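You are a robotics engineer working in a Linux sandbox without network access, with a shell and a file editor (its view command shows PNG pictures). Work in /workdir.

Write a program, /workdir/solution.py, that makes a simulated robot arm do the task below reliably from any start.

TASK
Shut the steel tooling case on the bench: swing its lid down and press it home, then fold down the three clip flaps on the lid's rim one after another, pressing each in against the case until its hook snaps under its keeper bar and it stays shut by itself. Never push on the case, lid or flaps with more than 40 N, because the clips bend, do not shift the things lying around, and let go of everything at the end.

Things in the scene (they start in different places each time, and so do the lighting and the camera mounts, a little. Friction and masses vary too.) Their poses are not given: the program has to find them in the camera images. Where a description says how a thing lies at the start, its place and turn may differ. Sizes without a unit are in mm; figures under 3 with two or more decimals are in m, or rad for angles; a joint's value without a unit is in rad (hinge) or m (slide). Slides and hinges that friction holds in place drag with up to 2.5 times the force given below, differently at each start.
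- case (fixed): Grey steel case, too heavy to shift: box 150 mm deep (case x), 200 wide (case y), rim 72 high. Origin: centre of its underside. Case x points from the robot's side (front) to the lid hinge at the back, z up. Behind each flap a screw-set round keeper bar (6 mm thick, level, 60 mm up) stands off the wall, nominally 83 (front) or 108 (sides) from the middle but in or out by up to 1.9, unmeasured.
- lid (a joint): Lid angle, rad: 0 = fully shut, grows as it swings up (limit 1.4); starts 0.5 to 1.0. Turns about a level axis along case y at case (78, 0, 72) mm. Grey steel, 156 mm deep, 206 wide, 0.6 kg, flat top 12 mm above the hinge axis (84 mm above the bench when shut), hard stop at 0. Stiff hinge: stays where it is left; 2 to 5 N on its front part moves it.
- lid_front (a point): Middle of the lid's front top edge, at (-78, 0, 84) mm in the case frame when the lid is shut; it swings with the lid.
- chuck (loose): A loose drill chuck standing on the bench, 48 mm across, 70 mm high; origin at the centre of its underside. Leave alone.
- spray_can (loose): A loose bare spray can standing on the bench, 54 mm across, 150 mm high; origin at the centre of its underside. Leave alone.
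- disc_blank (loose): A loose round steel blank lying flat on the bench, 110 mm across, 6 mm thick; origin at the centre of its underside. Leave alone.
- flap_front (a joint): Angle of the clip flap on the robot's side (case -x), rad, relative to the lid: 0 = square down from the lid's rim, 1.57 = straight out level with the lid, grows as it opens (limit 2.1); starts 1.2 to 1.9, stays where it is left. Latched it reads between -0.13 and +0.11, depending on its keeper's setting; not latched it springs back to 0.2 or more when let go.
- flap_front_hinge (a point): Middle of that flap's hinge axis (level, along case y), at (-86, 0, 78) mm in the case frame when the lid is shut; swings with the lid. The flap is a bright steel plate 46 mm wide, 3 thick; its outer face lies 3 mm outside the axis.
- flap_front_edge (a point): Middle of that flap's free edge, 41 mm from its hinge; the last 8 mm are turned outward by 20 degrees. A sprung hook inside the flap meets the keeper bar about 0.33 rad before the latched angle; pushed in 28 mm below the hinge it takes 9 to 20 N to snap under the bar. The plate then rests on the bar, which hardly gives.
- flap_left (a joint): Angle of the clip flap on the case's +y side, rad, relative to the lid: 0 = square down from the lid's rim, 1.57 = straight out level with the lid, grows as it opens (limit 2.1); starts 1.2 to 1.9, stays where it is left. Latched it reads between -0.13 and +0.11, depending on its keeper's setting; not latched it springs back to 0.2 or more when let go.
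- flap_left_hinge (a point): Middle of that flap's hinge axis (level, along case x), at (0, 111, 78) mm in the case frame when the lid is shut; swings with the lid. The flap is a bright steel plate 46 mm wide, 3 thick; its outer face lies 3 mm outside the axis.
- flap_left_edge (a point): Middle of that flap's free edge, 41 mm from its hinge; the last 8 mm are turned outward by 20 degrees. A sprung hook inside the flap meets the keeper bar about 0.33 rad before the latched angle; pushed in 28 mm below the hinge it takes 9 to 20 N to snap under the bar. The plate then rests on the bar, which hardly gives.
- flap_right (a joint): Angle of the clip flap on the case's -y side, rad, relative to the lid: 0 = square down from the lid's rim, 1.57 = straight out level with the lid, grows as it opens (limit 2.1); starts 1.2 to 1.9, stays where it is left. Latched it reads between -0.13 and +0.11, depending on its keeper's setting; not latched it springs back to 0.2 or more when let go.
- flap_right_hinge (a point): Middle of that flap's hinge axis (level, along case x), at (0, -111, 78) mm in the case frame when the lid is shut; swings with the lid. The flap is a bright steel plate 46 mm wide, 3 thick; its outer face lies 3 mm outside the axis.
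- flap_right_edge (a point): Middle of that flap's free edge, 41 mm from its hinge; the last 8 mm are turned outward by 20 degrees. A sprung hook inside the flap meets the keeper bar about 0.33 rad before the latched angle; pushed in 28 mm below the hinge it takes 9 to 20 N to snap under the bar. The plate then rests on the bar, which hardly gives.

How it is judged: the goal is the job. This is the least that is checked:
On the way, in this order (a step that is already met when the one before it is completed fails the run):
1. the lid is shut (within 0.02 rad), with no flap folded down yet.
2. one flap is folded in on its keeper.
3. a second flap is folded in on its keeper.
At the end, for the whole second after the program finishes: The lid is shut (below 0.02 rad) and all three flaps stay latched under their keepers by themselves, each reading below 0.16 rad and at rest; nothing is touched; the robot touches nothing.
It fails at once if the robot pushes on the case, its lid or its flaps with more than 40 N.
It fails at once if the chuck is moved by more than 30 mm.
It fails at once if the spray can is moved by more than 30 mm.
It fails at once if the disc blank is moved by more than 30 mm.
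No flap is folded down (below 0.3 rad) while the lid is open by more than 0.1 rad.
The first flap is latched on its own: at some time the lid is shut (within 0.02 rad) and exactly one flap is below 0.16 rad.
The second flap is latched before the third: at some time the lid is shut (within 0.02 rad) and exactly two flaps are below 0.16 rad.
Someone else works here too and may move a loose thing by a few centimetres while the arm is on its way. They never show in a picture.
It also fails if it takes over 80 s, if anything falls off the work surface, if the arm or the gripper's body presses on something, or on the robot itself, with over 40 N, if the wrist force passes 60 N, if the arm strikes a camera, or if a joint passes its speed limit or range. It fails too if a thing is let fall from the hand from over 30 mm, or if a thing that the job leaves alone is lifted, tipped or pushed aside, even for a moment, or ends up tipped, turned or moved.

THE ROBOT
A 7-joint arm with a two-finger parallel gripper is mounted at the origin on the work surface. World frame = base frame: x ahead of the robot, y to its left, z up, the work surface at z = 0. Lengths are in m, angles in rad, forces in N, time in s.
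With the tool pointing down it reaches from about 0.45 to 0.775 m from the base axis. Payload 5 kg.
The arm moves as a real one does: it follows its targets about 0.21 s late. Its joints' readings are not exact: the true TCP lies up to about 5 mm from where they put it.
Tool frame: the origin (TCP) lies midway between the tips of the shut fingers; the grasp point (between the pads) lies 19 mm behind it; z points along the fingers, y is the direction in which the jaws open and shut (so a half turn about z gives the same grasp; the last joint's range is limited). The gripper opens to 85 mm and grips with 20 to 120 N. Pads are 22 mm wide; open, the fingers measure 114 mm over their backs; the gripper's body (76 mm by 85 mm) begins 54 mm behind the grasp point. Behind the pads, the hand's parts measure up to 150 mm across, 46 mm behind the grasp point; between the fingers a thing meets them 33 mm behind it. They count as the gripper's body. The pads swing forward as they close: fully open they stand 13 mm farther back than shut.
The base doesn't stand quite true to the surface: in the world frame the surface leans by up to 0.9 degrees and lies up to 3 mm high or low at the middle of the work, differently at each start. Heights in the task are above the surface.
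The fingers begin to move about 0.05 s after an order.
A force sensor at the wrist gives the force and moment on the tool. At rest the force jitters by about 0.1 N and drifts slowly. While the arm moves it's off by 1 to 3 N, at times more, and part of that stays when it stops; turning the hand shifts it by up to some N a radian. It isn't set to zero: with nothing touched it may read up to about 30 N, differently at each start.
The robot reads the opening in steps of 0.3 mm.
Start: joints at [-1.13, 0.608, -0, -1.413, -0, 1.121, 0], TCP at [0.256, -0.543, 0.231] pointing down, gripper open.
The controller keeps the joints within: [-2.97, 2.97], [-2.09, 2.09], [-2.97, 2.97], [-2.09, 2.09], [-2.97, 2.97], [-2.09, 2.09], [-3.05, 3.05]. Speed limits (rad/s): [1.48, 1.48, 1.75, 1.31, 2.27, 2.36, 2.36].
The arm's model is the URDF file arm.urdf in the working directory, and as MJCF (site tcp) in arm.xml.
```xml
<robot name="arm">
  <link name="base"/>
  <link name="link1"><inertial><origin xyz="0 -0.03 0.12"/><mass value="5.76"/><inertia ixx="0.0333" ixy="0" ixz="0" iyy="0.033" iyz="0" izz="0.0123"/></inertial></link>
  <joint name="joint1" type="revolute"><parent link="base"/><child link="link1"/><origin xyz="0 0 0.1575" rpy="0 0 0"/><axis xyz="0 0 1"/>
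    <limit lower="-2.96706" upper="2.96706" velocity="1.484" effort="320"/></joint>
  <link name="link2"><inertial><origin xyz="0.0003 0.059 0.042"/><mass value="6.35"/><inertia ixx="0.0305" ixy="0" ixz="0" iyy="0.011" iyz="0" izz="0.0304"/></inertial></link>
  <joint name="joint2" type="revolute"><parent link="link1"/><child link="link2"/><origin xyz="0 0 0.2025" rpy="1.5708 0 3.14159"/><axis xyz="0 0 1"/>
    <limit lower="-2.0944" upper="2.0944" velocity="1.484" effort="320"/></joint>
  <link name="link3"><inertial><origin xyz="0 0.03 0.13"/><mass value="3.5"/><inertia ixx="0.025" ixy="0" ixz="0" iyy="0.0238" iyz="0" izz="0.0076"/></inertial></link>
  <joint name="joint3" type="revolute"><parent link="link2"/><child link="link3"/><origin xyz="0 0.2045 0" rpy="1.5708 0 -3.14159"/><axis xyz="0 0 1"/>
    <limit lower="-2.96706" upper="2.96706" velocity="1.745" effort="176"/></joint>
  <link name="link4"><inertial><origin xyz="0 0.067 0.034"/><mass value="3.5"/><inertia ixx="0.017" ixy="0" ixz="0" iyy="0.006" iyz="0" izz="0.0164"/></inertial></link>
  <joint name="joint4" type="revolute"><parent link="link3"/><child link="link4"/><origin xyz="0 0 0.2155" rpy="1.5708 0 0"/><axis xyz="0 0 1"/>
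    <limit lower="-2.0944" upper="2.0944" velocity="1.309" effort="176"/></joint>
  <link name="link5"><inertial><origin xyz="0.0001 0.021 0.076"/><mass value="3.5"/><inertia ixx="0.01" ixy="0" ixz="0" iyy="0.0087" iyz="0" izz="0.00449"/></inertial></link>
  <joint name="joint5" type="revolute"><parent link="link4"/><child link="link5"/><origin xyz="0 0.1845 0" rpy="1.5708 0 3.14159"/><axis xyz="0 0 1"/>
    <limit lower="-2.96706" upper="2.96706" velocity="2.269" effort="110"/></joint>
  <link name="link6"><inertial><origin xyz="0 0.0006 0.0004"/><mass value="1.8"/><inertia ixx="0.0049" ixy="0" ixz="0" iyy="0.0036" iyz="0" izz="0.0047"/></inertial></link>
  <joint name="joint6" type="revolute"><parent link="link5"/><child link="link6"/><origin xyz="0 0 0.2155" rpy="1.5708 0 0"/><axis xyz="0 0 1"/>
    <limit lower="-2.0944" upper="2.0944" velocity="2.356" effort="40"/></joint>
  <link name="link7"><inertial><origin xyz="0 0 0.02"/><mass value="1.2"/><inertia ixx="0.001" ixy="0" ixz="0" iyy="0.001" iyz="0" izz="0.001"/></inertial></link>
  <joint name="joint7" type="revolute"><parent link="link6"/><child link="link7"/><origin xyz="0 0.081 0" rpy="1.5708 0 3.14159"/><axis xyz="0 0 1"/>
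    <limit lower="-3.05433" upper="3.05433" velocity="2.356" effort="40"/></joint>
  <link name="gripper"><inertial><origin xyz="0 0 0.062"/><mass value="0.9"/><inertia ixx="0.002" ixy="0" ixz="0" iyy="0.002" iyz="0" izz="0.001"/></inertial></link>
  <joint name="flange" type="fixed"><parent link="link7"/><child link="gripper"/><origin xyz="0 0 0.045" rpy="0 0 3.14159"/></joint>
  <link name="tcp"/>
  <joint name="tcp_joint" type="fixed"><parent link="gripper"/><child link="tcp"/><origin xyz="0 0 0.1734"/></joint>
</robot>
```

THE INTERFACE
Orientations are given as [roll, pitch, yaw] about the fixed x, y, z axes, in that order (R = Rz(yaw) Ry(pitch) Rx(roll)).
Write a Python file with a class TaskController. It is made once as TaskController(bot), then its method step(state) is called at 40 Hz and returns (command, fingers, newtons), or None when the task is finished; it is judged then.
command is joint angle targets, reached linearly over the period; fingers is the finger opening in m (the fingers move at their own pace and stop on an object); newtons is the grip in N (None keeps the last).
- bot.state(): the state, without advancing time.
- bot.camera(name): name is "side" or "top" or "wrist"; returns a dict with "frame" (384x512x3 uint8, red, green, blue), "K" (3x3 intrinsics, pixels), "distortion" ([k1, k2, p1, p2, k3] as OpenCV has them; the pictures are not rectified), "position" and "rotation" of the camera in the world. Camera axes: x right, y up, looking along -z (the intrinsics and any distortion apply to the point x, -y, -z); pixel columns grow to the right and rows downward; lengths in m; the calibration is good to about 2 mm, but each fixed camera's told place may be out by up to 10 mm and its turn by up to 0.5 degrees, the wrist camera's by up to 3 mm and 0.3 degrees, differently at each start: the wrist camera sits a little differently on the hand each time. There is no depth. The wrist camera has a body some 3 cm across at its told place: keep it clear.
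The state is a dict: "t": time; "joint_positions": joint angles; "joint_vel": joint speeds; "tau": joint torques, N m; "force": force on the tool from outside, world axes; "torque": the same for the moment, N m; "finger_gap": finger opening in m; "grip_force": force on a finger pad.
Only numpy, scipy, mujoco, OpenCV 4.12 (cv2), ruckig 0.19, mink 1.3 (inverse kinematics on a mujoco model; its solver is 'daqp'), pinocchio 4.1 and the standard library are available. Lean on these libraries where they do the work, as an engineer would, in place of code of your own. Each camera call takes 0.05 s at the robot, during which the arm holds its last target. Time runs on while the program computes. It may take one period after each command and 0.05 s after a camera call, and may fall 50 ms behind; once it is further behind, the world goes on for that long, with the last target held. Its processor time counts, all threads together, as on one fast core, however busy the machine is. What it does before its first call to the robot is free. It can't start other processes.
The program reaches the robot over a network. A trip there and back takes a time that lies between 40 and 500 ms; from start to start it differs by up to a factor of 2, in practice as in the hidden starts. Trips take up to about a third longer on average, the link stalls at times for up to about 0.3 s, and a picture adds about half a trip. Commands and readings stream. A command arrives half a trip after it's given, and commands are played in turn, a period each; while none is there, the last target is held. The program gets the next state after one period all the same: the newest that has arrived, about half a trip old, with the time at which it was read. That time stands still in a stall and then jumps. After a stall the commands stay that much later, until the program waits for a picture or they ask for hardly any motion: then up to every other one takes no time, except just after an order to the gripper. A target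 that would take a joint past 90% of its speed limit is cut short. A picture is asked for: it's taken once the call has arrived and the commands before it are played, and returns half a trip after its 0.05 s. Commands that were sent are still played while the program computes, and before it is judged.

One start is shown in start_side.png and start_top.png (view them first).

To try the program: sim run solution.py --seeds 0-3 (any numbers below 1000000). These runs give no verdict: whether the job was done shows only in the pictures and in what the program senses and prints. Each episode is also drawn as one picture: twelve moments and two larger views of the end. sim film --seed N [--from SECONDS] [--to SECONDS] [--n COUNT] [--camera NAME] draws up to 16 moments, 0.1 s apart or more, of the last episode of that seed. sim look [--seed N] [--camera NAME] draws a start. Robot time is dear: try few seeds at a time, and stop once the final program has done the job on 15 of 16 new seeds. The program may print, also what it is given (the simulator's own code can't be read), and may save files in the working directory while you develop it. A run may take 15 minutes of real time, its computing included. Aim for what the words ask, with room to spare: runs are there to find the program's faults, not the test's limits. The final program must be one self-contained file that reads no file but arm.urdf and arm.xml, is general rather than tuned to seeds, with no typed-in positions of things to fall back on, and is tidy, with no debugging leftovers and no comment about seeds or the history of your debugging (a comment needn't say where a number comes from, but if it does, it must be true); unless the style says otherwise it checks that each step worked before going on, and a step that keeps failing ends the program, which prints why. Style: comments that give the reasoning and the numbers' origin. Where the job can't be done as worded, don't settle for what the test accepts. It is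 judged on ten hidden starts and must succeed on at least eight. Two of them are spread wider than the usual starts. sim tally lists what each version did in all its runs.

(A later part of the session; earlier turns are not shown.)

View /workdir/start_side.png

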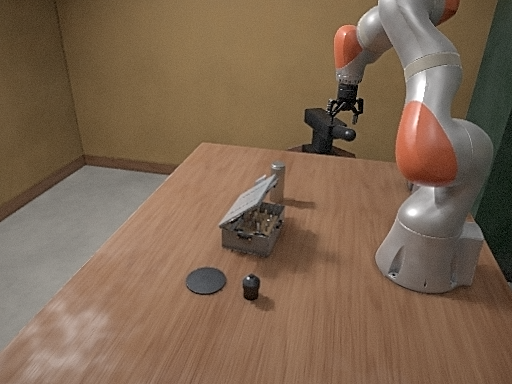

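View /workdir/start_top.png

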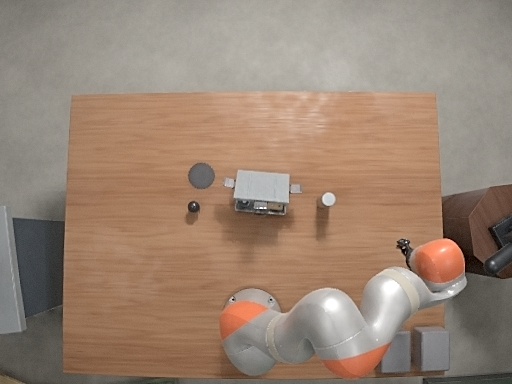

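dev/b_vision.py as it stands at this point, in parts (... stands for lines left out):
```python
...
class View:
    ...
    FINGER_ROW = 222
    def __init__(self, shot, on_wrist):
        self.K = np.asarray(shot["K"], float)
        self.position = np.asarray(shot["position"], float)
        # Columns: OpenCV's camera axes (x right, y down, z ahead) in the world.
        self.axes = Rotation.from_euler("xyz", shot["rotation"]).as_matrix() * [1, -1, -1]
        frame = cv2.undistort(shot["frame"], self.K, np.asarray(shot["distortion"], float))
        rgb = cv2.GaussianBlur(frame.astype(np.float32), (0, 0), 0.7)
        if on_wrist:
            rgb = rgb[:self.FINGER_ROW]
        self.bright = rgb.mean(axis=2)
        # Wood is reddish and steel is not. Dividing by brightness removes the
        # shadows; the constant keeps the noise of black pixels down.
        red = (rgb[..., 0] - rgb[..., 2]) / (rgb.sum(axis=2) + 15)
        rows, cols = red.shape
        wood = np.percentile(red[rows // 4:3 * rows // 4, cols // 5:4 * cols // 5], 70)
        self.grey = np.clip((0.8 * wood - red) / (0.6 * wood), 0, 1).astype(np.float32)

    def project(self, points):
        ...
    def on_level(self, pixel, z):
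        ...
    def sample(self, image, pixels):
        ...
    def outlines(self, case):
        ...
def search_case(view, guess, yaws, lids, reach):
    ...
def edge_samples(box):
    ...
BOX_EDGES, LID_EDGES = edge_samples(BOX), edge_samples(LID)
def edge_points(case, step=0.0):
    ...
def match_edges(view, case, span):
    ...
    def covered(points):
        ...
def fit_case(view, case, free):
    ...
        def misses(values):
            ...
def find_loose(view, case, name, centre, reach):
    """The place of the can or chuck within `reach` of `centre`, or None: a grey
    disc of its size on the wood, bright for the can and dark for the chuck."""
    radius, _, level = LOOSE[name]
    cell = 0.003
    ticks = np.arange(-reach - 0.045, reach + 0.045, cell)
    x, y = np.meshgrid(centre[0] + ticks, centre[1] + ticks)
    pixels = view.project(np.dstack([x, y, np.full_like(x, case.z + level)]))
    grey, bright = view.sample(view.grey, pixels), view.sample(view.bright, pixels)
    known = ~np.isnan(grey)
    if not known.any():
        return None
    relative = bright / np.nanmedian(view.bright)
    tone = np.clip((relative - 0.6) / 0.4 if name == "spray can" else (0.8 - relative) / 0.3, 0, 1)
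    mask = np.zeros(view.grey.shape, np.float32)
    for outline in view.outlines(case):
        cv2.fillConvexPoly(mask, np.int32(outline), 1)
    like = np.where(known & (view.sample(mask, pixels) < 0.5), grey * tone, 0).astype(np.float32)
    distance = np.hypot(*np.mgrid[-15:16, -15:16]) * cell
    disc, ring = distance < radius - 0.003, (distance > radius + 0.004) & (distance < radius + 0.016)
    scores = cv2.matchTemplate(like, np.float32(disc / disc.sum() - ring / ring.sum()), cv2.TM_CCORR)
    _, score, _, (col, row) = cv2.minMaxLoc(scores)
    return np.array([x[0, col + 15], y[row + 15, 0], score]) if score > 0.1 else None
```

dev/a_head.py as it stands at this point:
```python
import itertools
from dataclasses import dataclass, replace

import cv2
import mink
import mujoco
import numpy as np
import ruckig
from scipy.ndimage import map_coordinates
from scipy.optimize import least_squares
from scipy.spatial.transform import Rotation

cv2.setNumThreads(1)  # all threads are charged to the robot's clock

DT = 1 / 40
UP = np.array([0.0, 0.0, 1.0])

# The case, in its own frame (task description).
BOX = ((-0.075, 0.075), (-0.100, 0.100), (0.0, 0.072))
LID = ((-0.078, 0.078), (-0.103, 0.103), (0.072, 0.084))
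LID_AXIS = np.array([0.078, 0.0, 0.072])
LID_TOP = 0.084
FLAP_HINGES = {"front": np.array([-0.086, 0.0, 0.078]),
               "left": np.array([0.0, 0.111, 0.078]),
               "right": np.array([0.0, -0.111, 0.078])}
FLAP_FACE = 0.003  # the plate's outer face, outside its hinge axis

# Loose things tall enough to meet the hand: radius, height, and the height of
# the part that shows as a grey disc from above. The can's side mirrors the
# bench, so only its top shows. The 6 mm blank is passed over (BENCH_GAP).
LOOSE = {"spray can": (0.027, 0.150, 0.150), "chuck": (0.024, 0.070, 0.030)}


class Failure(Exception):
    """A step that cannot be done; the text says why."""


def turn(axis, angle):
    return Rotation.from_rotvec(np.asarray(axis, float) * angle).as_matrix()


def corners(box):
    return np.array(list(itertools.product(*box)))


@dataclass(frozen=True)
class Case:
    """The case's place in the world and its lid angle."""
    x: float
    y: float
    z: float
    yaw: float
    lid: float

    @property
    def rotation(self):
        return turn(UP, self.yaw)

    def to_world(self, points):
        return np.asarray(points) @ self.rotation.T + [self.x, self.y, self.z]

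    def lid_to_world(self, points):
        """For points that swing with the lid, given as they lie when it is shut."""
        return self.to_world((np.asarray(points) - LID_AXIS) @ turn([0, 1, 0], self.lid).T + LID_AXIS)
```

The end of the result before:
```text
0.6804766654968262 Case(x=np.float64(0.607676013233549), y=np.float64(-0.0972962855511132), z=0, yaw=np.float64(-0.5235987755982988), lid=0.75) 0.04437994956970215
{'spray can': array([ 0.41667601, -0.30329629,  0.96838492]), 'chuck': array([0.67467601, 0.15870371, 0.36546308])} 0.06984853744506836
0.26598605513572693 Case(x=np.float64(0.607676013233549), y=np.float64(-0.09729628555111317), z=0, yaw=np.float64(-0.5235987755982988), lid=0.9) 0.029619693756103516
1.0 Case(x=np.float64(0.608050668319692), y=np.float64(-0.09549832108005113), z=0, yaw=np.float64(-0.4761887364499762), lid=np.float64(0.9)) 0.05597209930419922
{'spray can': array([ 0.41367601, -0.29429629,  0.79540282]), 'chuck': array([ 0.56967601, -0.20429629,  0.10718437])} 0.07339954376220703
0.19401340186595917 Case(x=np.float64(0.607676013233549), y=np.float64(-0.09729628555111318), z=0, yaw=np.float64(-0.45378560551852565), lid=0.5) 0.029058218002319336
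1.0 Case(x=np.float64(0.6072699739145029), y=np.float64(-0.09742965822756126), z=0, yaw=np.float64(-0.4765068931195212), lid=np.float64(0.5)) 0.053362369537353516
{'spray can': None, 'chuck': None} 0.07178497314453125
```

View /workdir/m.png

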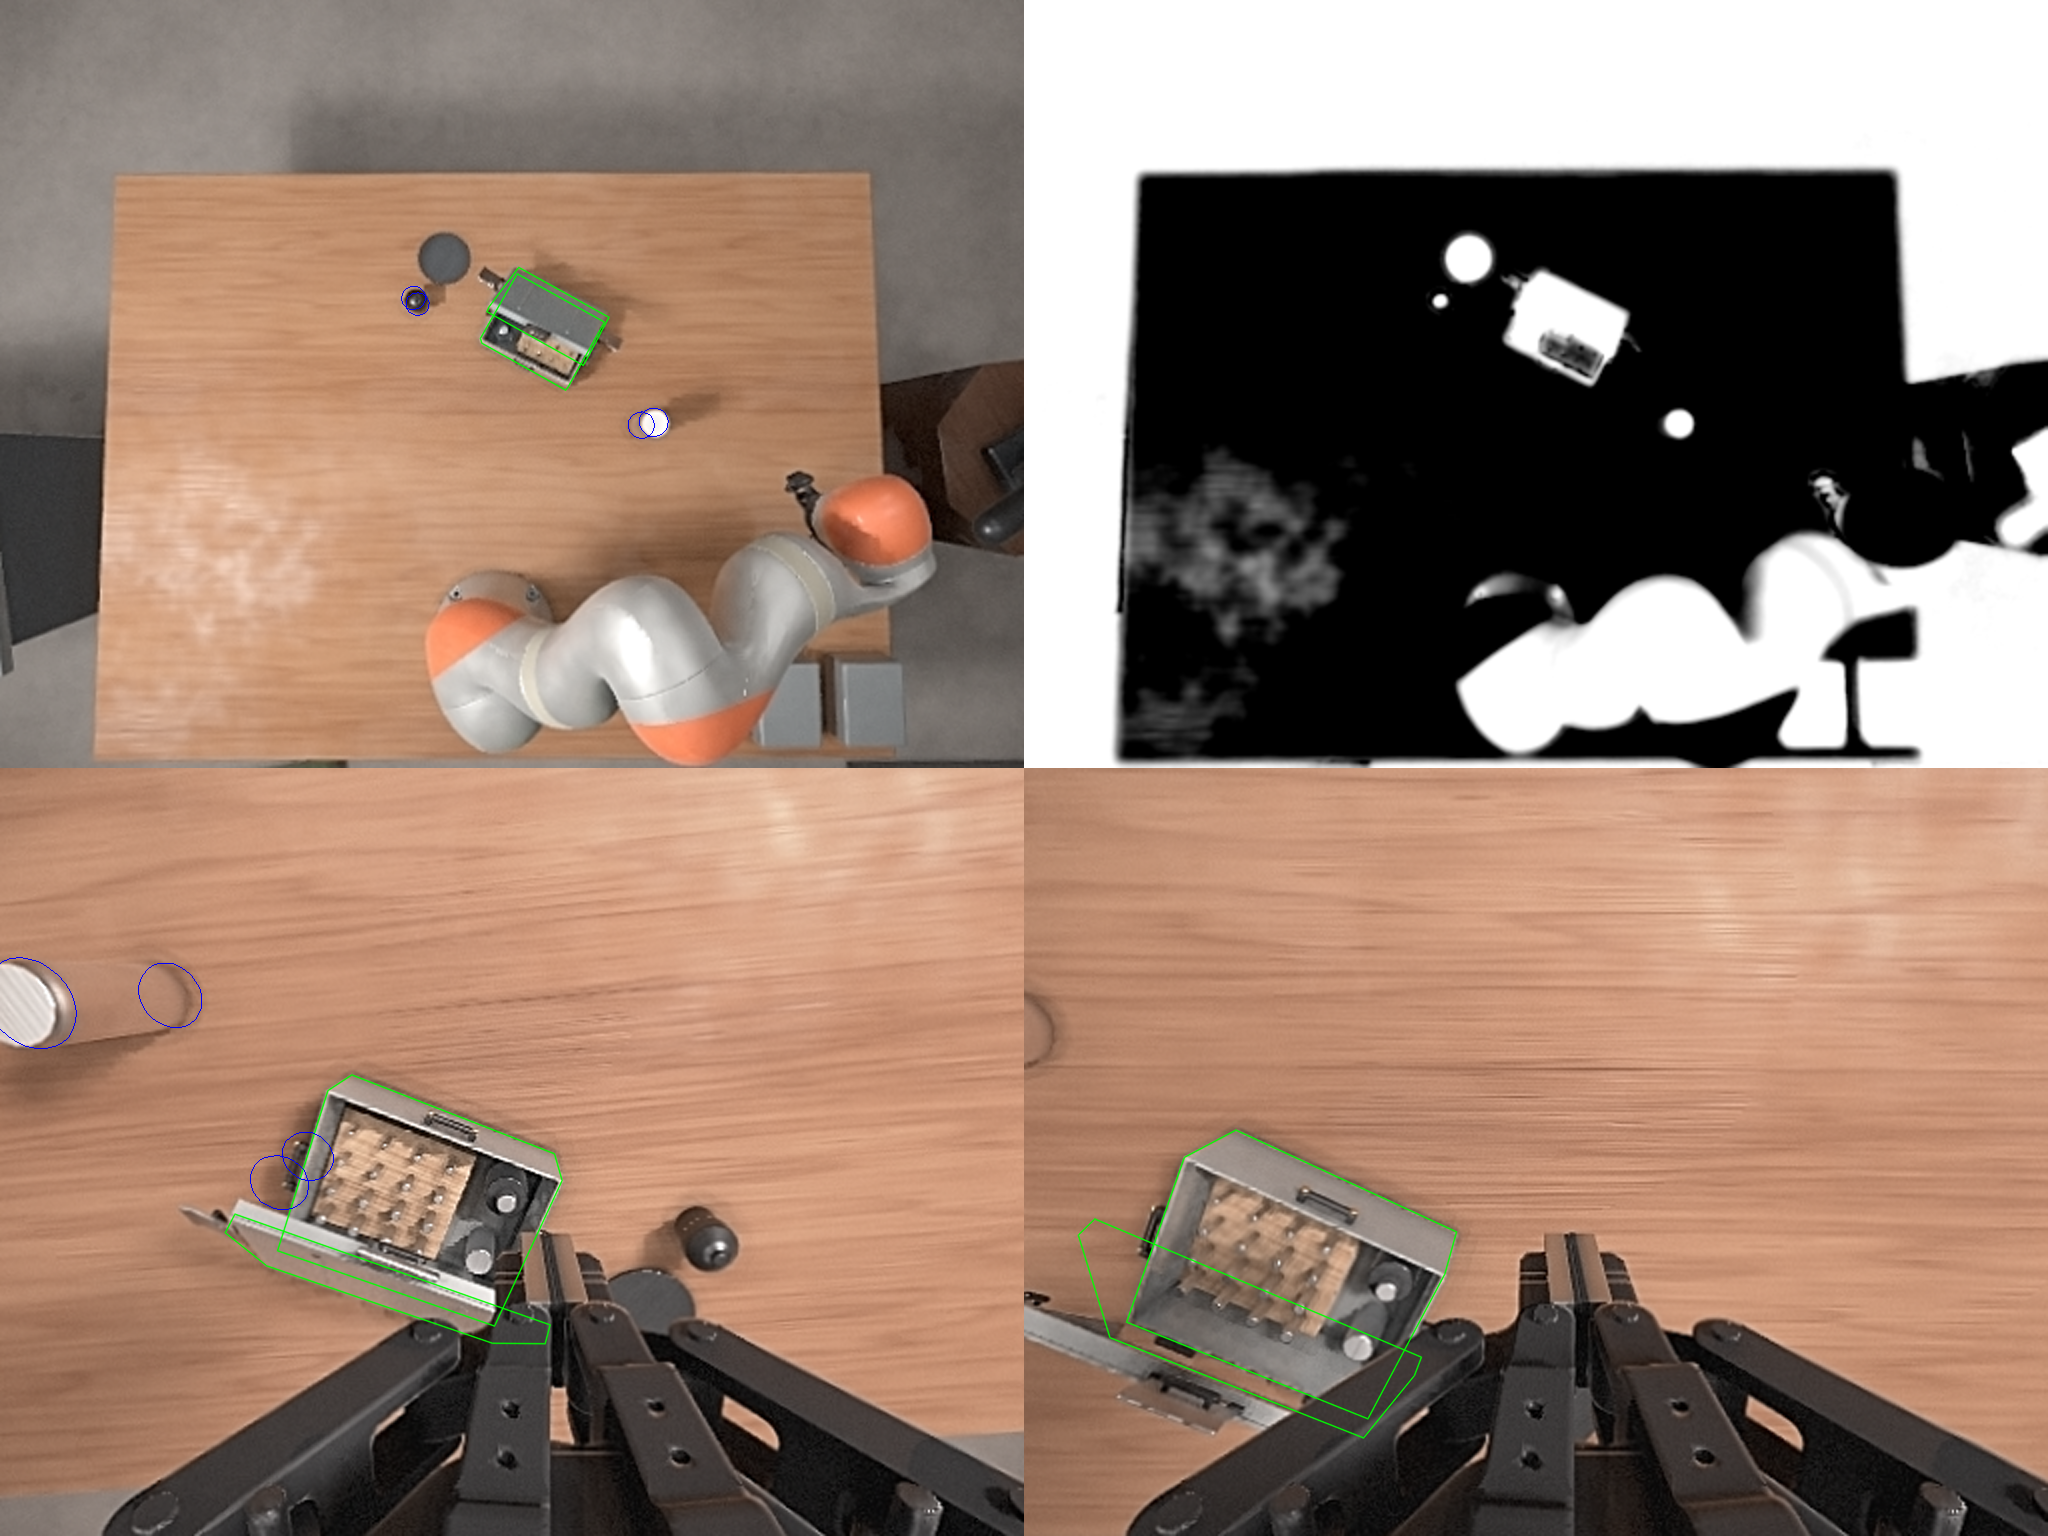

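```bash
cd /workdir; python - <<'E'
s=open('dev/b_vision.py').read()
s=s.replace('''        # shadows; the constant keeps the noise of black pixels down.
        red = (rgb[..., 0] - rgb[..., 2]) / (rgb.sum(axis=2) + 15)
''','''        # shadows. The cameras blur colour, so the brightness is blurred too.
        red = (rgb[..., 0] - rgb[..., 2]) / (cv2.GaussianBlur(self.bright, (0, 0), 1.2) + 5)
''')
s=s.replace('''    tone = np.clip((relative - 0.6) / 0.4 if name == "spray can" else (0.8 - relative) / 0.3, 0, 1)
''','''    if name == "spray can":
        like = grey * np.clip((relative - 0.6) / 0.4, 0, 1)
    else:
        like = np.clip((0.65 - relative) / 0.3, 0, 1)
''').replace("grey * tone, 0)","like, 0)")
open('dev/b_vision.py','w').write(s)
E
cat > dev/c_arm.py <<'E'
# ---------------------------------------------------------------- arm and hand

JOINT_LIMITS = np.array([2.97, 2.09, 2.97, 2.09, 2.97, 2.09, 3.05])
JOINT_SPEEDS = np.array([1.48, 1.48, 1.75, 1.31, 2.27, 2.36, 2.36])
JOINT_MARGIN = 0.04

# Boxes round the shut hand, in the tool frame: pads, links, body (the task's
# sizes), then generous ones for the flange and the wrist.
HAND = (((-0.012, 0.012), (-0.016, 0.016), (-0.040, 0.0)),
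        ((-0.020, 0.020), (-0.045, 0.045), (-0.060, -0.040)),
        ((-0.020, 0.020), (-0.075, 0.075), (-0.120, -0.060)),
        ((-0.038, 0.038), (-0.043, 0.043), (-0.175, -0.073)),
        ((-0.055, 0.055), (-0.055, 0.055), (-0.240, -0.160)),
        ((-0.090, 0.090), (-0.090, 0.090), (-0.390, -0.220)))
TIP_EDGE = np.array([0.011, 0.0, 0.0])  # the pads' end edge on the camera's side: half their width
BENCH_GAP = 0.025


class Kinematics:
    def __init__(self):
        model = mujoco.MjModel.from_xml_path("arm.xml")
        self.config = mink.Configuration(model)
        self.tool = mink.FrameTask("tcp", "site", position_cost=1.0, orientation_cost=0.3, lm_damping=0.05)
        # The spare joint (3) is held at zero, so a pose has one solution.
        self.elbow = mink.PostureTask(model, cost=[0, 0, 0.3, 0, 0, 0, 0])
        self.elbow.set_target(np.zeros(7))
        self.limits = [mink.ConfigurationLimit(model, min_distance_from_limits=JOINT_MARGIN)]

    def pose(self, q):
        self.config.update(np.asarray(q, float))
        frame = self.config.get_transform_frame_to_world("tcp", "site")
        return frame.translation(), frame.rotation().as_matrix()

    def solve(self, position, rotation, start=None):
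        """Joint angles for a tool pose, or None if it is out of reach."""
        if start is None:  # elbow up, facing the target, tool down
            heading = np.arctan2(position[1], position[0])
            start = [heading, 0.6, 0, -1.5, 0, 1.0, heading - np.arctan2(rotation[1, 0], rotation[0, 0])]
            start = np.clip(start, 0.1 - JOINT_LIMITS, JOINT_LIMITS - 0.1)
        self.config.update(np.asarray(start, float))
        self.tool.set_target(mink.SE3.from_rotation_and_translation(mink.SO3.from_matrix(rotation), position))
        for _ in range(25):
            step = mink.solve_ik(self.config, [self.tool, self.elbow], 1.0, "daqp", 1e-7, limits=self.limits)
            self.config.integrate_inplace(step, 1.0)
            if np.linalg.norm(self.tool.compute_error(self.config)) < 2e-5:
                return self.config.q
        return None


def profile(start, goal, speed, acceleration):
    """Jerk-limited samples, one a period, from rest to rest."""
    request, path = ruckig.InputParameter(len(start)), ruckig.Trajectory(len(start))
    request.current_position, request.target_position = list(start), list(goal)
    request.max_velocity, request.max_acceleration = list(speed), list(acceleration)
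    request.max_jerk = [8 * a for a in acceleration]
    request.synchronization = ruckig.Synchronization.Phase
    ruckig.Ruckig(len(start)).calculate(request, path)
    return [np.array(path.at_time(min(t, path.duration))[0]) for t in np.arange(DT, path.duration + DT, DT)]


def pointing_down(heading):
    """Tool rotation with the fingers down and tool x (the camera's side) along a level heading."""
    return np.column_stack([heading, np.cross(-UP, heading), -UP])


class Stroke:
    """A path of the tool with a fixed rotation, by length travelled."""

    def __init__(self, points, rotation):
        self.points, self.rotation = np.asarray(points), rotation
        self.marks = np.r_[0, np.cumsum(np.linalg.norm(np.diff(self.points, axis=0), axis=1))]
        self.length = self.marks[-1]

    def at(self, s):
        return np.array([np.interp(s, self.marks, column) for column in self.points.T])

    def direction(self, s):
        step = self.at(s + 0.0005) - self.at(s - 0.0005)
        return step / np.linalg.norm(step)


def clearance(points, rotation, loose, bench):
    """The least distance between the hand, at any of the points, and the loose things."""
    boxes = np.array(HAND)
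    least = np.inf
    for name, place in loose.items():
        radius, height, _ = LOOSE[name]
        around, level = np.meshgrid(np.linspace(0, 2 * np.pi, 16, endpoint=False), np.linspace(0.03, height, 6))
        skin = np.c_[place[0] + radius * np.cos(around.ravel()), place[1] + radius * np.sin(around.ravel()),
                     bench + level.ravel()]
        local = ((skin - points[:, None]) @ rotation)[:, :, None]
        beyond = np.maximum(boxes[..., 0] - local, local - boxes[..., 1])
        least = min(least, np.linalg.norm(np.maximum(beyond, 0), axis=-1).min())
    return least


E
cat > dev/d_task.py <<'E'
# ---------------------------------------------------------------- the job

LOOK_HEIGHT = 0.47
TRAVEL_HEIGHT = 0.21
LID_PUSH = np.array([-0.056, 0.0, LID_TOP])
PUSH_RADIUS = 0.029


def flap_stroke(case, name, rotation):
    hinge = FLAP_HINGES[name]
    out = hinge * [1, 1, 0] / np.linalg.norm(hinge[:2])
    angles = np.r_[np.linspace(np.pi / 2, 0.1, 30)][:, None]
    along, face = out * np.sin(angles) - UP * np.cos(angles), out * np.cos(angles) + UP * np.sin(angles)
    arc = hinge + PUSH_RADIUS * along + FLAP_FACE * face
    points = np.vstack([arc[0] + 0.035 * UP, arc, arc[-1] - 0.014 * out])
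    return Stroke(case.to_world(points) - rotation @ TIP_EDGE, rotation)


class TaskController:
    def __init__(self, bot):
        self.kin = Kinematics()
        self.bot = bot
        self.state = None
        self.command = None
        self.zero = np.zeros(3)
        self.case = None
        self.loose = {}
        self.camera_on_hand = None
        self.job = self.run()

    def step(self, state):
        self.state = state
        if self.command is None:
            self.command = np.array(state["joint_positions"], float)
        try:
            self.command = next(self.job)
        except StopIteration:
            return None
        return self.command, 0.0, 120.0

    def say(self, text):
        print(f"{self.state['t']:5.1f} s  {text}")

    def force(self):
        return np.asarray(self.state["force"]) - self.zero

    def tcp(self):
        return self.kin.pose(self.state["joint_positions"])[0]

    def reach(self, position, rotation, start=None):
        q = self.kin.solve(position, rotation, start)
        if q is None:
            raise Failure(f"the arm cannot reach {np.round(position, 3)}")
        return q

    def move(self, q):
        yield from profile(self.command, q, 0.7 * JOINT_SPEEDS, 2.0 * JOINT_SPEEDS)

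    def settle(self, tolerance=0.001):
        for _ in range(80):
            if abs(self.command - self.state["joint_positions"]).max() < tolerance:
                return
            yield self.command

    def tare(self):
        yield from self.settle(0.002)
        readings = []
        for _ in range(4):
            readings.append(self.state["force"])
            yield self.command
        self.zero = np.mean(readings, axis=0)

    def follow(self, stroke, start, end, speed, limit=np.inf):
        for (s,) in profile([start], [end], [speed], [max(0.15, 3 * speed)]):
            if np.linalg.norm(self.force()) > limit:
                raise Failure(f"blocked: {np.linalg.norm(self.force()):.0f} N")
            yield self.reach(stroke.at(s), stroke.rotation, self.command)

    def line(self, goal, speed):
        here, rotation = self.kin.pose(self.command)
        stroke = Stroke([here, goal], rotation)
        yield from self.follow(stroke, 0, stroke.length, speed)

    def press(self, stroke, s, target):
        while np.linalg.norm(self.force()) < target:
            s += 0.002 * DT
            if s > stroke.length:
                raise Failure("nothing to press on")
            yield self.reach(stroke.at(s), stroke.rotation, self.command)
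        for _ in range(30):
            yield self.command
        return s

    def look(self, side):
        rotation = pointing_down(self.case.rotation[:, 0])
        camera = self.case.to_world([0, side, LOOK_HEIGHT])
        yield from self.move(self.reach(camera - rotation @ self.camera_on_hand, rotation))
        yield from self.settle()
        return View(self.bot.camera("wrist"), True)

    def update_loose(self, view):
        for name in LOOSE:
            place = find_loose(view, self.case, name, self.loose[name], 0.08)
            self.say(f"{name} {place} {self.loose[name]}")
            if place is not None and place[2] > 0.3:
                self.loose[name] = place

    def locate(self):
        wrist = self.bot.camera("wrist")
        position, rotation = self.kin.pose(self.command)
        self.camera_on_hand = rotation.T @ (wrist["position"] - position)
        view = View(self.bot.camera("top"), False)
        score, self.case = search_case(view, Case(0.58, 0, 0, 0, 0.75), np.radians(np.arange(-48, 49, 6)), [0.75], 0.33)
        self.say(f"top {score} {self.case}")
        self.loose = {n: find_loose(view, self.case, n, (self.case.x, self.case.y), 0.35) for n in LOOSE}
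        view = yield from self.look(0)
        score, case = search_case(view, self.case, self.case.yaw + np.radians([-8, -4, 0, 4, 8]), [0.5, 0.7, 0.9, 1.1], 0.05)
        self.case, share = fit_case(view, case, ("x", "y", "yaw", "lid"))
        self.say(f"wrist {score} {share} {self.case}")
        self.update_loose(view)

    def lid_pose(self, angle):
        case = replace(self.case, lid=angle)
        rotation = turn(case.rotation[:, 1], 0.2 * angle) @ pointing_down(case.rotation[:, 0])
        return case.lid_to_world(LID_PUSH) - rotation @ TIP_EDGE, rotation

    def shut_lid(self):
        start = max(self.case.lid, 1.0) + 0.15
        position, rotation = self.lid_pose(start)
        yield from self.move(self.reach(position + 0.09 * UP, rotation))
        yield from self.line(position, 0.15)
        yield from self.tare()
        for (angle,) in profile([start], [0.075], [0.5], [1.5]):
            if np.linalg.norm(self.force()) > 28:
                raise Failure("lid blocked")
            yield self.reach(*self.lid_pose(angle), self.command)
        here, rotation = self.kin.pose(self.command)
        stroke = Stroke([here, here - 0.022 * UP], rotation)
        yield from self.press(stroke, 0, 20)
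        z = self.tcp()[2]
        self.say(f"lid home at {z}")
        self.case = replace(self.case, lid=0.0, z=z - LID_TOP)
        yield from self.line(self.kin.pose(self.command)[0] + 0.004 * UP, 0.003)
        yield from self.line(here + 0.08 * UP, 0.2)

    def plan_flap(self, name):
        hinge = FLAP_HINGES[name]
        out = self.case.rotation @ (hinge * [1, 1, 0]) / np.linalg.norm(hinge[:2])
        options = []
        for tilt, lean in itertools.product((18, 13), (0, -15, 15, -28, 28, -38, 38, -47, 47)):
            rotation = turn(out, np.radians(lean)) @ turn(np.cross(UP, out), np.radians(tilt)) @ pointing_down(-out)
            stroke = flap_stroke(self.case, name, rotation)
            hover = np.r_[stroke.points[0, :2], self.case.z + TRAVEL_HEIGHT]
            points = np.array([hover] + [stroke.at(s) for s in np.linspace(0, stroke.length, 8)])
            gap = clearance(points, rotation, self.loose, self.case.z)
            cost = abs(lean) + 3 * (18 - tilt) + 4000 * max(0.04 - gap, 0)
            options.append((cost, tilt, lean, gap, points, stroke))
        for _, tilt, lean, gap, points, stroke in sorted(options, key=lambda option: option[0]):
            if self.kin.solve(points[-1], stroke.rotation) is None:
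                continue
            path = [self.kin.solve(points[0], stroke.rotation)]
            for point in points[1:]:
                if path[-1] is not None:
                    path.append(self.kin.solve(point, stroke.rotation, path[-1]))
            if path[-1] is not None and min(q[5] for q in path) > 0.25:
                self.say(f"{name}: tilt {tilt} lean {lean} gap {gap} {path[-1].round(2)}")
                return stroke, path[0], out
        raise Failure("no way")

    def latch(self, name):
        view = yield from self.look(0.9 * FLAP_HINGES[name][1])
        self.case, share = fit_case(view, self.case, ("x", "y", "yaw"))
        self.say(f"wrist {share} {self.case}")
        self.update_loose(view)
        stroke, hover, out = self.plan_flap(name)
        yield from self.move(hover)
        yield from self.line(stroke.at(0), 0.2)
        yield from self.tare()
        s = stroke.length - 0.011 - 0.014
        yield from self.follow(stroke, 0, s, 0.05, 28)
        s = yield from self.press(stroke, s, 24)
        self.say(f"{name} pressed to {s - stroke.length + 0.011}")
        here = self.kin.pose(self.command)[0]
        yield from self.line(here + 0.012 * out, 0.006)
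        yield from self.line(here + 0.02 * out, 0.05)
        yield from self.line(np.r_[(here + 0.02 * out)[:2], TRAVEL_HEIGHT], 0.2)

    def run(self):
        try:
            yield from self.locate()
            yield from self.shut_lid()
            for name in FLAP_HINGES:
                yield from self.latch(name)
            yield from self.look(0)
        except Failure as failure:
            self.say(f"stopped: {failure}")
E
cat > dev/z_log.py <<'E'

import pickle, time as _time
_Base = TaskController
class _Bot:
    def __init__(s, bot, owner): s.bot, s.o = bot, owner
    def state(s): return s.bot.state()
    def camera(s, n):
        c = s.bot.camera(n); s.o.pics.append((n, c, s.o.state['t'], s.o.case)); return c
class TaskController(_Base):
    def __init__(s, bot):
        s.pics, s.log, s.said = [], [], []
        super().__init__(_Bot(bot, s))
    def say(s, t):
        s.said.append((s.state['t'], t)); super().say(t)
    def step(s, st):
        r = super().step(st)
        s.log.append((st, s.command.copy(), s.zero.copy()))
        if r is None or len(s.log) % 400 == 0:
            from dataclasses import astuple
            if not hasattr(s, 'fn'):
                s.fn = 'data/run_%.4f.pkl' % s.pics[1][1]['position'][0]; print(s.fn)
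            pickle.dump((s.log, [(n, c, t, None if k is None else astuple(k)) for n, c, t, k in s.pics], s.said, astuple(s.case)), open(s.fn, 'wb'))
        return r
E
cat > dev/mk.sh <<'E'
cd /workdir; cat dev/a_head.py dev/b_vision.py dev/c_arm.py dev/d_task.py > solution.py; cat solution.py dev/z_log.py > dev/logged.py
E
sh dev/mk.sh
cat > dev/t2.py <<'E'
import sys,time; sys.path.insert(0,'.')
from solution import *
c=TaskController(None); c.state={'t':0}
for x,y,yaw in [(.608,-.096,-.476),(.49,0,0),(.46,.1,-.4),(.46,-.1,.4),(.66,.15,.4),(.68,-.15,.5),(.43,0,0)]:
    c.case=Case(x,y,0,yaw,.9); print(x,y,yaw,[c.kin.solve(p+dz*UP,R) is not None for (p,R),dz in ((c.lid_pose(1.15),.09),(c.lid_pose(1.15),0),(c.lid_pose(0),0))])
    c.loose={'spray can':c.case.to_world([-.04,-.23,0]),'chuck':c.case.to_world([-.08,.22,0])}
    for n in FLAP_HINGES:
        t=time.time()
        try:c.plan_flap(n)
        except Failure as e: print(n,e)
        print('   ',round(time.time()-t,3))
print(c.lid_pose(1.)[1][:,2], c.plan_flap('left')[0].rotation[:,2])
E
python dev/t2.py
```

```text
0.608 -0.096 -0.476 [True, True, True]
  0.0 s  front: tilt 18 lean 15 gap 0.10981863533919803 [ 0.11  0.75  0.   -1.88 -0.82  0.54  1.26]
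    0.023
  0.0 s  left: tilt 18 lean 0 gap 0.03772554472997071 [ 0.12  1.1  -0.   -1.06 -0.28  1.18  2.3 ]
    0.017
  0.0 s  right: tilt 13 lean -38 gap 0.023320916924621106 [-0.46  1.33 -0.   -0.72  0.24  1.75 -1.51]
    0.022
0.49 0 0 [True, True, False]
front no way
    0.049
  0.0 s  left: tilt 18 lean 0 gap 0.03789285819441176 [ 0.4   0.79 -0.   -1.73 -0.41  0.79  2.28]
    0.017
  0.0 s  right: tilt 13 lean -47 gap 0.029830076068607336 [-0.25  1.27  0.   -0.93  0.04  1.78 -1.73]
    0.017
0.46 0.1 -0.4 [True, True, False]
  0.0 s  front: tilt 18 lean 28 gap 0.09115520098159588 [ 0.7   0.76  0.   -1.96 -0.69  0.85  1.6 ]
    0.027
  0.0 s  left: tilt 18 lean 0 gap 0.03787047315954902 [ 0.49  0.91 -0.   -1.45 -0.23  1.04  2.6 ]
    0.017
  0.0 s  right: tilt 13 lean -47 gap 0.029867603845923994 [-0.25  1.05 -0.   -1.45  0.34  1.44 -1.51]
    0.017
0.46 -0.1 0.4 [True, True, False]
  0.0 s  front: tilt 18 lean -28 gap 0.06802745764103105 [-0.7   0.76 -0.   -1.96  0.69  0.85 -1.6 ]
    0.025
  0.0 s  left: tilt 18 lean 15 gap 0.048735406962459406 [ 0.26  0.72  0.   -1.94 -0.51  0.76  1.81]
    0.02
  0.0 s  right: tilt 13 lean -38 gap 0.023876540774654578 [-0.28  1.22  0.   -0.96 -0.2   1.63 -2.11]
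    0.022
0.66 0.15 0.4 [True, True, True]
  0.0 s  front: tilt 18 lean -15 gap 0.11693912251066242 [ 0.02  0.8   0.   -1.76  0.78  0.51 -1.01]
    0.02
  0.0 s  left: tilt 18 lean 0 gap 0.03789308099945202 [ 0.53  1.02  0.   -1.22 -0.38  0.98  1.93]
    0.017
  0.0 s  right: tilt 18 lean 0 gap 0.0 [-0.05  1.18  0.   -0.88  0.3   1.24 -2.15]
    0.029
0.68 -0.15 0.5 [True, True, True]
  0.0 s  front: tilt 18 lean 0 gap 0.12726157970710691 [-0.43  0.85 -0.   -1.59  0.48  0.56 -1.32]
    0.017
  0.0 s  left: tilt 18 lean 0 gap 0.03779702108405492 [ 0.05  0.86  0.   -1.56 -0.49  0.63  1.51]
    0.017
  0.0 s  right: tilt 18 lean 28 gap 0.0 [-0.54  1.32  0.   -0.68  0.61  1.25 -2.91]
    0.039
0.43 0 0 [True, True, False]
front no way
    0.05
  0.0 s  left: tilt 18 lean 0 gap 0.03789285819441176 [ 0.45  0.72 -0.   -1.9  -0.44  0.71  2.38]
    0.018
  0.0 s  right: tilt 13 lean -47 gap 0.029830076068607336 [-0.27  1.15  0.   -1.2   0.02  1.63 -1.76]
    0.017
  0.0 s  left: tilt 18 lean 0 gap 0.03789285819441176 [ 0.45  0.72 -0.   -1.9  -0.44  0.71  2.38]
[-0.19866933  0.         -0.98006658] [ 0.         -0.30901699 -0.95105652]
```

```bash
cd /workdir; python - <<'E'
import re
s=open('dev/a_head.py').read()
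s=s.replace("import Rotation\n","import Rotation, Slerp\n")
open('dev/a_head.py','w').write(s)
s=open('dev/c_arm.py').read()
s=s.replace("JOINT_MARGIN = 0.04","JOINT_MARGIN = 0.025")
a=s.index("# Boxes round the shut hand"); b=s.index("class Kinematics")
s=s[:a]+'''# Boxes round the shut hand, in the tool frame: the pads, two for the links and
# two for the rounded body (after the task's sizes), then generous ones for the
# flange and the wrist.
HAND = (((-0.012, 0.012), (-0.016, 0.016), (-0.042, 0.0)),
        ((-0.020, 0.020), (-0.045, 0.045), (-0.062, -0.042)),
        ((-0.020, 0.020), (-0.068, 0.068), (-0.120, -0.062)),
        ((-0.038, 0.038), (-0.020, 0.020), (-0.175, -0.073)),
        ((-0.031, 0.031), (-0.043, 0.043), (-0.175, -0.073)),
        ((-0.055, 0.055), (-0.055, 0.055), (-0.240, -0.160)),
        ((-0.085, 0.085), (-0.085, 0.085), (-0.390, -0.220)))
TIP_EDGE = np.array([0.011, 0.0, 0.0])  # the pads' end edge on the camera's side: half their width


'''+s[b:]
a=s.index("class Stroke")
s=s[:a]+'''class Stroke:
    """A path of the fingertips' working point and of the tool's rotation, by
    the length that point has travelled. `tip` is the point in the tool frame."""

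    def __init__(self, points, rotations, tip=(0.0, 0.0, 0.0)):
        self.points, self.tip = np.asarray(points), np.asarray(tip)
        self.marks = np.r_[0, np.cumsum(np.linalg.norm(np.diff(self.points, axis=0), axis=1))]
        self.length = self.marks[-1]
        self.rotations = Slerp(self.marks, Rotation.from_matrix(np.array(rotations)))

    def point(self, s):
        return np.array([np.interp(s, self.marks, column) for column in self.points.T])

    def pose(self, s):
        rotation = self.rotations(np.clip(s, 0, self.length)).as_matrix()
        return self.point(s) - rotation @ self.tip, rotation

    def direction(self, s):
        step = self.point(s + 0.0005) - self.point(s - 0.0005)
        return step / np.linalg.norm(step)


def clearance(poses, boxes, points):
    """The least distance from the points to the tool's boxes, over the poses."""
    boxes = np.array(boxes)
    local = np.array([(points - position) @ rotation for position, rotation in poses])[:, :, None]
    beyond = np.maximum(np.maximum(boxes[..., 0] - local, local - boxes[..., 1]), 0)
    return np.sqrt((beyond ** 2).sum(axis=-1).min())


def cylinder_skin(place, bench, radius, height):
    around, level = np.meshgrid(np.linspace(0, 2 * np.pi, 12, endpoint=False), np.linspace(height - 0.06, height, 3))
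    return np.c_[place[0] + radius * np.cos(around.ravel()), place[1] + radius * np.sin(around.ravel()),
                 bench + level.ravel()]


'''
open('dev/c_arm.py','w').write(s)

s=open('dev/d_task.py').read()
a=s.index("LID_PUSH"); b=s.index("class TaskController")
s=s[:a]+'''LID_PUSH = np.array([-0.058, 0.0, LID_TOP])
PUSH_RADIUS = 0.029
OVERTRAVEL = 0.011


def outward(name):
    level = FLAP_HINGES[name] * [1, 1, 0]
    return level / np.linalg.norm(level)


def lid_stroke(case, tilt):
    rotation = turn(case.rotation[:, 1], tilt) @ pointing_down(case.rotation[:, 0])
    arc = [replace(case, lid=angle).lid_to_world(LID_PUSH + UP * TIP_EDGE[0] * abs(np.sin(angle - tilt)))
           for angle in np.linspace(max(case.lid, 1.0) + 0.15, 0, 40)]
    points = [arc[0] + 0.07 * UP, *arc, arc[-1] - OVERTRAVEL * UP]
    return Stroke(points, [rotation] * len(points))


def flap_stroke(case, name, tilt, lean):
    hinge, out = FLAP_HINGES[name], outward(name)
    radius = PUSH_RADIUS - 0.005 * abs(np.sin(lean))
    angles = np.linspace(np.pi / 2, 0.1, 16)
    arc = [hinge + turn(np.cross(out, UP), angle) @ (FLAP_FACE * out - radius * UP) for angle in angles]
    rest = hinge + FLAP_FACE * out + (arc[-1][2] - hinge[2]) * UP
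    points = [np.r_[arc[0][:2], TRAVEL_HEIGHT], arc[0] + 0.035 * UP, *arc, rest - OVERTRAVEL * out]
    tilts = np.interp([2, 2, *angles, 0], [0.25, np.pi / 2], [tilt, np.radians(-10)])
    rotations = (Rotation.from_matrix(case.rotation @ turn(out, lean))
                 * Rotation.from_rotvec(np.outer(tilts, np.cross(UP, out)))).as_matrix() @ pointing_down(-out)
    return Stroke(case.to_world(points), rotations, TIP_EDGE)


'''+s[b:]
s=s.replace("self.reach(stroke.at(s), stroke.rotation, self.command)","self.reach(*stroke.pose(s), self.command)")
s=s.replace("Stroke([here, goal], rotation)","Stroke([here, goal], [rotation] * 2)")
a=s.index("    def lid_pose"); b=s.index("    def run")
s=s[:a]+'''    def entry(self, stroke):
        """The joints at the stroke's start, or None if the arm cannot follow all of it."""
        q = None
        for s in stroke.marks[:1:-3].tolist() + [stroke.marks[1], 0]:
            q = self.kin.solve(*stroke.pose(s), q)
            if q is None or q[5] < 0.25:
                return None
        return q

    def shut_lid(self):
        for tilt in np.radians([14, 22, 7, 0]):
            stroke = lid_stroke(self.case, tilt)
            q = self.entry(stroke)
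            if q is not None:
                break
        else:
            raise Failure("lid out of reach")
        if self.bot is None: return print('lid', np.degrees(tilt))
        yield from self.move(q)
        yield from self.follow(stroke, 0, stroke.marks[1], 0.15)
        yield from self.tare()
        s = stroke.length - OVERTRAVEL - 0.009
        yield from self.follow(stroke, stroke.marks[1], s, 0.07, 28)
        s = yield from self.press(stroke, s, 20)
        rise = self.tcp()[2] - stroke.points[-2][2]
        self.say(f"lid home at {rise}")
        self.case = replace(self.case, lid=0.0, z=rise)
        yield from self.follow(stroke, s, s - 0.004, 0.003)
        yield from self.line(stroke.point(s) + 0.08 * UP, 0.2)

    def plan_flap(self, name):
        loose = np.vstack([cylinder_skin(place, self.case.z, *LOOSE[thing][:2]) for thing, place in self.loose.items()])
        rim = self.case.to_world(LID_EDGES[0][LID_EDGES[0][:, 2] > LID_TOP - 0.001][::2])
        camera = tuple((c - 0.03, c + 0.03) for c in self.camera_on_hand)
        options = []
        for tilt, lean in itertools.product((17, 12), (0, -15, 15, -28, 28, -40, 40, -50, 50, -60, 60)):
            stroke = flap_stroke(self.case, name, np.radians(tilt), np.radians(lean))
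            poses = [stroke.pose(s) for s in [0, *stroke.marks[1:-1:3], stroke.length - OVERTRAVEL + 0.004]]
            gap = clearance(poses, (*HAND, camera), loose)
            rim_gap = clearance(poses[-3:], (*HAND[1:5], camera), rim)
            cost = abs(lean) + 3 * (17 - tilt) + 3000 * max(0.03 - gap, 0) + 10000 * max(0.005 - rim_gap, 0)
            options.append((cost, tilt, lean, gap, rim_gap, stroke))
        for _, tilt, lean, gap, rim_gap, stroke in sorted(options, key=lambda option: option[0]):
            q = self.entry(stroke)
            if q is not None:
                self.say(f"{name}: tilt {tilt} lean {lean} gap {gap:.3f} {rim_gap:.3f} {q.round(2)}")
                return stroke, q
        raise Failure("no way")

    def latch(self, name):
        view = yield from self.look(0.9 * FLAP_HINGES[name][1])
        self.case, share = fit_case(view, self.case, ("x", "y", "yaw"))
        self.say(f"wrist {share} {self.case}")
        self.update_loose(view)
        stroke, hover = self.plan_flap(name)
        yield from self.move(hover)
        yield from self.follow(stroke, 0, stroke.marks[1], 0.2)
        yield from self.tare()
        s = stroke.length - OVERTRAVEL - 0.014
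        yield from self.follow(stroke, stroke.marks[1], s, 0.04, 28)
        s = yield from self.press(stroke, s, 24)
        self.say(f"{name} pressed to {s - stroke.length + OVERTRAVEL}")
        yield from self.follow(stroke, s, s - 0.012, 0.006)
        yield from self.follow(stroke, s - 0.012, stroke.marks[2], 0.05)
        yield from self.follow(stroke, stroke.marks[2], 0, 0.25)

'''+s[b:]
open('dev/d_task.py','w').write(s)
E
sh dev/mk.sh
cat > dev/t2.py <<'E'
import sys,time; sys.path.insert(0,'.')
from solution import *
c=TaskController(None); c.state={'t':0}; c.camera_on_hand=np.array([.076,-.012,-.142])
for x,y,yaw in [(.608,-.096,-.476),(.55,0,0),(.52,0,0),(.49,0,0),(.47,0,0),(.45,0,0),(.46,.1,-.4),(.46,-.1,.4),(.66,.15,.4),(.68,-.15,.5),(.68,0,0)]:
    c.case=Case(x,y,0,yaw,.9); print(x,y,yaw)
    try: list(c.shut_lid())
    except Failure as e: print(e)
    c.loose={'spray can':c.case.to_world([-.04,-.23,0]),'chuck':c.case.to_world([-.08,.22,0])}
    for n in FLAP_HINGES:
        t=time.time()
        try:c.plan_flap(n)
        except Failure as e: print(n,e)
    print('   ',round(time.time()-t,3))
c.case=Case(0,0,0,0,0);s=flap_stroke(c.case,'left',.3,0); print(s.points.round(3),s.pose(0),s.pose(1))
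E
python dev/t2.py
```

```text
0.608 -0.096 -0.476
lid 14.0
  0.0 s  front: tilt 17 lean 15 gap 0.117 0.011 [ 0.01  0.6   0.   -1.52 -0.15  1.3   0.57]
  0.0 s  left: tilt 17 lean 0 gap 0.044 0.013 [-0.01  0.75 -0.   -1.23  0.18  1.09  1.96]
  0.0 s  right: tilt 17 lean -28 gap 0.030 0.012 [-0.34  0.98 -0.   -0.9  -0.11  1.77 -1.47]
    0.033
0.55 0 0
lid 14.0
  0.0 s  front: tilt 17 lean 50 gap 0.059 0.005 [ 0.44  0.66  0.   -1.73 -0.66  1.44  0.85]
  0.0 s  left: tilt 17 lean 0 gap 0.043 0.013 [ 0.18  0.55 -0.   -1.58  0.21  0.99  1.64]
  0.0 s  right: tilt 17 lean -28 gap 0.030 0.012 [-0.14  0.89 -0.   -1.07 -0.24  1.64 -1.71]
    0.033
0.52 0 0
lid 14.0
  0.0 s  front: tilt 12 lean 50 gap 0.058 0.003 [ 0.47  0.61  0.   -1.81 -0.65  1.42  0.89]
  0.0 s  left: tilt 17 lean 0 gap 0.043 0.013 [ 0.19  0.49 -0.   -1.67  0.21  0.95  1.64]
  0.0 s  right: tilt 17 lean -28 gap 0.030 0.012 [-0.15  0.82  0.   -1.21 -0.24  1.58 -1.7 ]
    0.032
0.49 0 0
lid 14.0
  0.0 s  front: tilt 17 lean 60 gap 0.023 0.003 [ 0.55  0.68  0.   -1.85 -0.69  1.51  1.04]
  0.0 s  left: tilt 17 lean 0 gap 0.043 0.013 [ 0.2   0.43 -0.   -1.77  0.22  0.92  1.64]
  0.0 s  right: tilt 17 lean -28 gap 0.030 0.012 [-0.15  0.75  0.   -1.33 -0.24  1.52 -1.7 ]
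    0.032
0.47 0 0
lid 14.0
  0.0 s  front: tilt 12 lean 60 gap 0.021 0.000 [ 0.57  0.66  0.   -1.9  -0.68  1.49  1.07]
  0.0 s  left: tilt 17 lean 0 gap 0.043 0.013 [ 0.21  0.39 -0.   -1.82  0.22  0.9   1.64]
  0.0 s  right: tilt 17 lean -28 gap 0.030 0.012 [-0.16  0.71  0.   -1.4  -0.25  1.49 -1.69]
    0.031
0.45 0 0
lid 14.0
front no way
  0.0 s  left: tilt 17 lean 0 gap 0.043 0.013 [ 0.22  0.36 -0.   -1.88  0.22  0.88  1.65]
  0.0 s  right: tilt 17 lean -28 gap 0.030 0.012 [-0.16  0.67  0.   -1.47 -0.25  1.46 -1.69]
    0.031
0.46 0.1 -0.4
lid 14.0
  0.0 s  front: tilt 17 lean 28 gap 0.100 0.011 [ 0.52  0.52  0.   -1.74 -0.15  1.38  1.03]
  0.0 s  left: tilt 17 lean 0 gap 0.043 0.013 [ 0.37  0.5  -0.   -1.66  0.16  0.87  2.24]
  0.0 s  right: tilt 17 lean -28 gap 0.031 0.012 [-0.08  0.58  0.   -1.63 -0.02  1.45 -1.29]
    0.031
0.46 -0.1 0.4
lid 14.0
  0.0 s  front: tilt 17 lean -28 gap 0.074 0.011 [-0.52  0.52 -0.   -1.74  0.15  1.38 -1.03]
  0.0 s  left: tilt 17 lean 15 gap 0.055 0.011 [ 0.04  0.43 -0.   -1.79  0.08  1.22  1.2 ]
  0.0 s  right: tilt 17 lean -28 gap 0.030 0.012 [-0.21  0.76  0.   -1.31 -0.43  1.4  -2.08]
    0.031
0.66 0.15 0.4
lid 14.0
  0.0 s  front: tilt 17 lean 0 gap 0.136 0.013 [ 0.2   0.64  0.   -1.42 -0.04  1.25 -0.18]
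  0.0 s  left: tilt 17 lean 0 gap 0.043 0.013 [ 0.37  0.78 -0.   -1.18  0.19  1.2   1.47]
  0.0 s  right: tilt 12 lean -15 gap 0.026 0.007 [ 0.12  1.11 -0.   -0.58 -0.24  1.65 -1.87]
    0.035
0.68 -0.15 0.5
lid 14.0
  0.0 s  front: tilt 17 lean 0 gap 0.135 0.013 [-0.29  0.73  0.   -1.27 -0.13  1.27 -0.75]
  0.0 s  left: tilt 17 lean 0 gap 0.043 0.013 [-0.1   0.71 -0.   -1.3   0.15  1.23  0.91]
  0.0 s  right: tilt 12 lean 15 gap 0.011 0.007 [-0.39  0.91 -0.   -0.97  0.11  0.97 -2.49]
    0.054
0.68 0 0
lid 14.0
  0.0 s  front: tilt 17 lean 0 gap 0.135 0.013 [ 0.    0.65  0.   -1.41 -0.    1.26  0.  ]
  0.0 s  left: tilt 17 lean 0 gap 0.043 0.013 [ 0.14  0.83 -0.   -1.08  0.19  1.21  1.65]
  0.0 s  right: tilt 12 lean -15 gap 0.026 0.007 [-0.13  1.07 -0.   -0.66 -0.21  1.64 -1.71]
    0.034
[[0.    0.14  0.21 ]
 [0.    0.14  0.116]
 [0.    0.14  0.081]
 [0.    0.14  0.078]
 [0.    0.14  0.075]
 [0.    0.14  0.072]
 [0.    0.139 0.07 ]
 [0.    0.138 0.067]
 [0.    0.137 0.064]
 [0.    0.135 0.062]
 [0.    0.134 0.06 ]
 [0.    0.132 0.058]
 [0.    0.13  0.056]
 [0.    0.127 0.054]
 [0.    0.125 0.052]
 [0.    0.122 0.051]
 [0.    0.12  0.05 ]
 [0.    0.117 0.049]
 [0.    0.103 0.049]] (array([0.        , 0.15083289, 0.21191013]), array([[ 0.        , -1.        ,  0.        ],
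       [-0.98480775,  0.        ,  0.17364818],
       [-0.17364818,  0.        , -0.98480775]])) (array([0.        , 0.1135087 , 0.04619366]), array([[ 0.        , -1.        ,  0.        ],
       [-0.95533649,  0.        , -0.29552021],
       [ 0.29552021,  0.        , -0.95533649]]))
```

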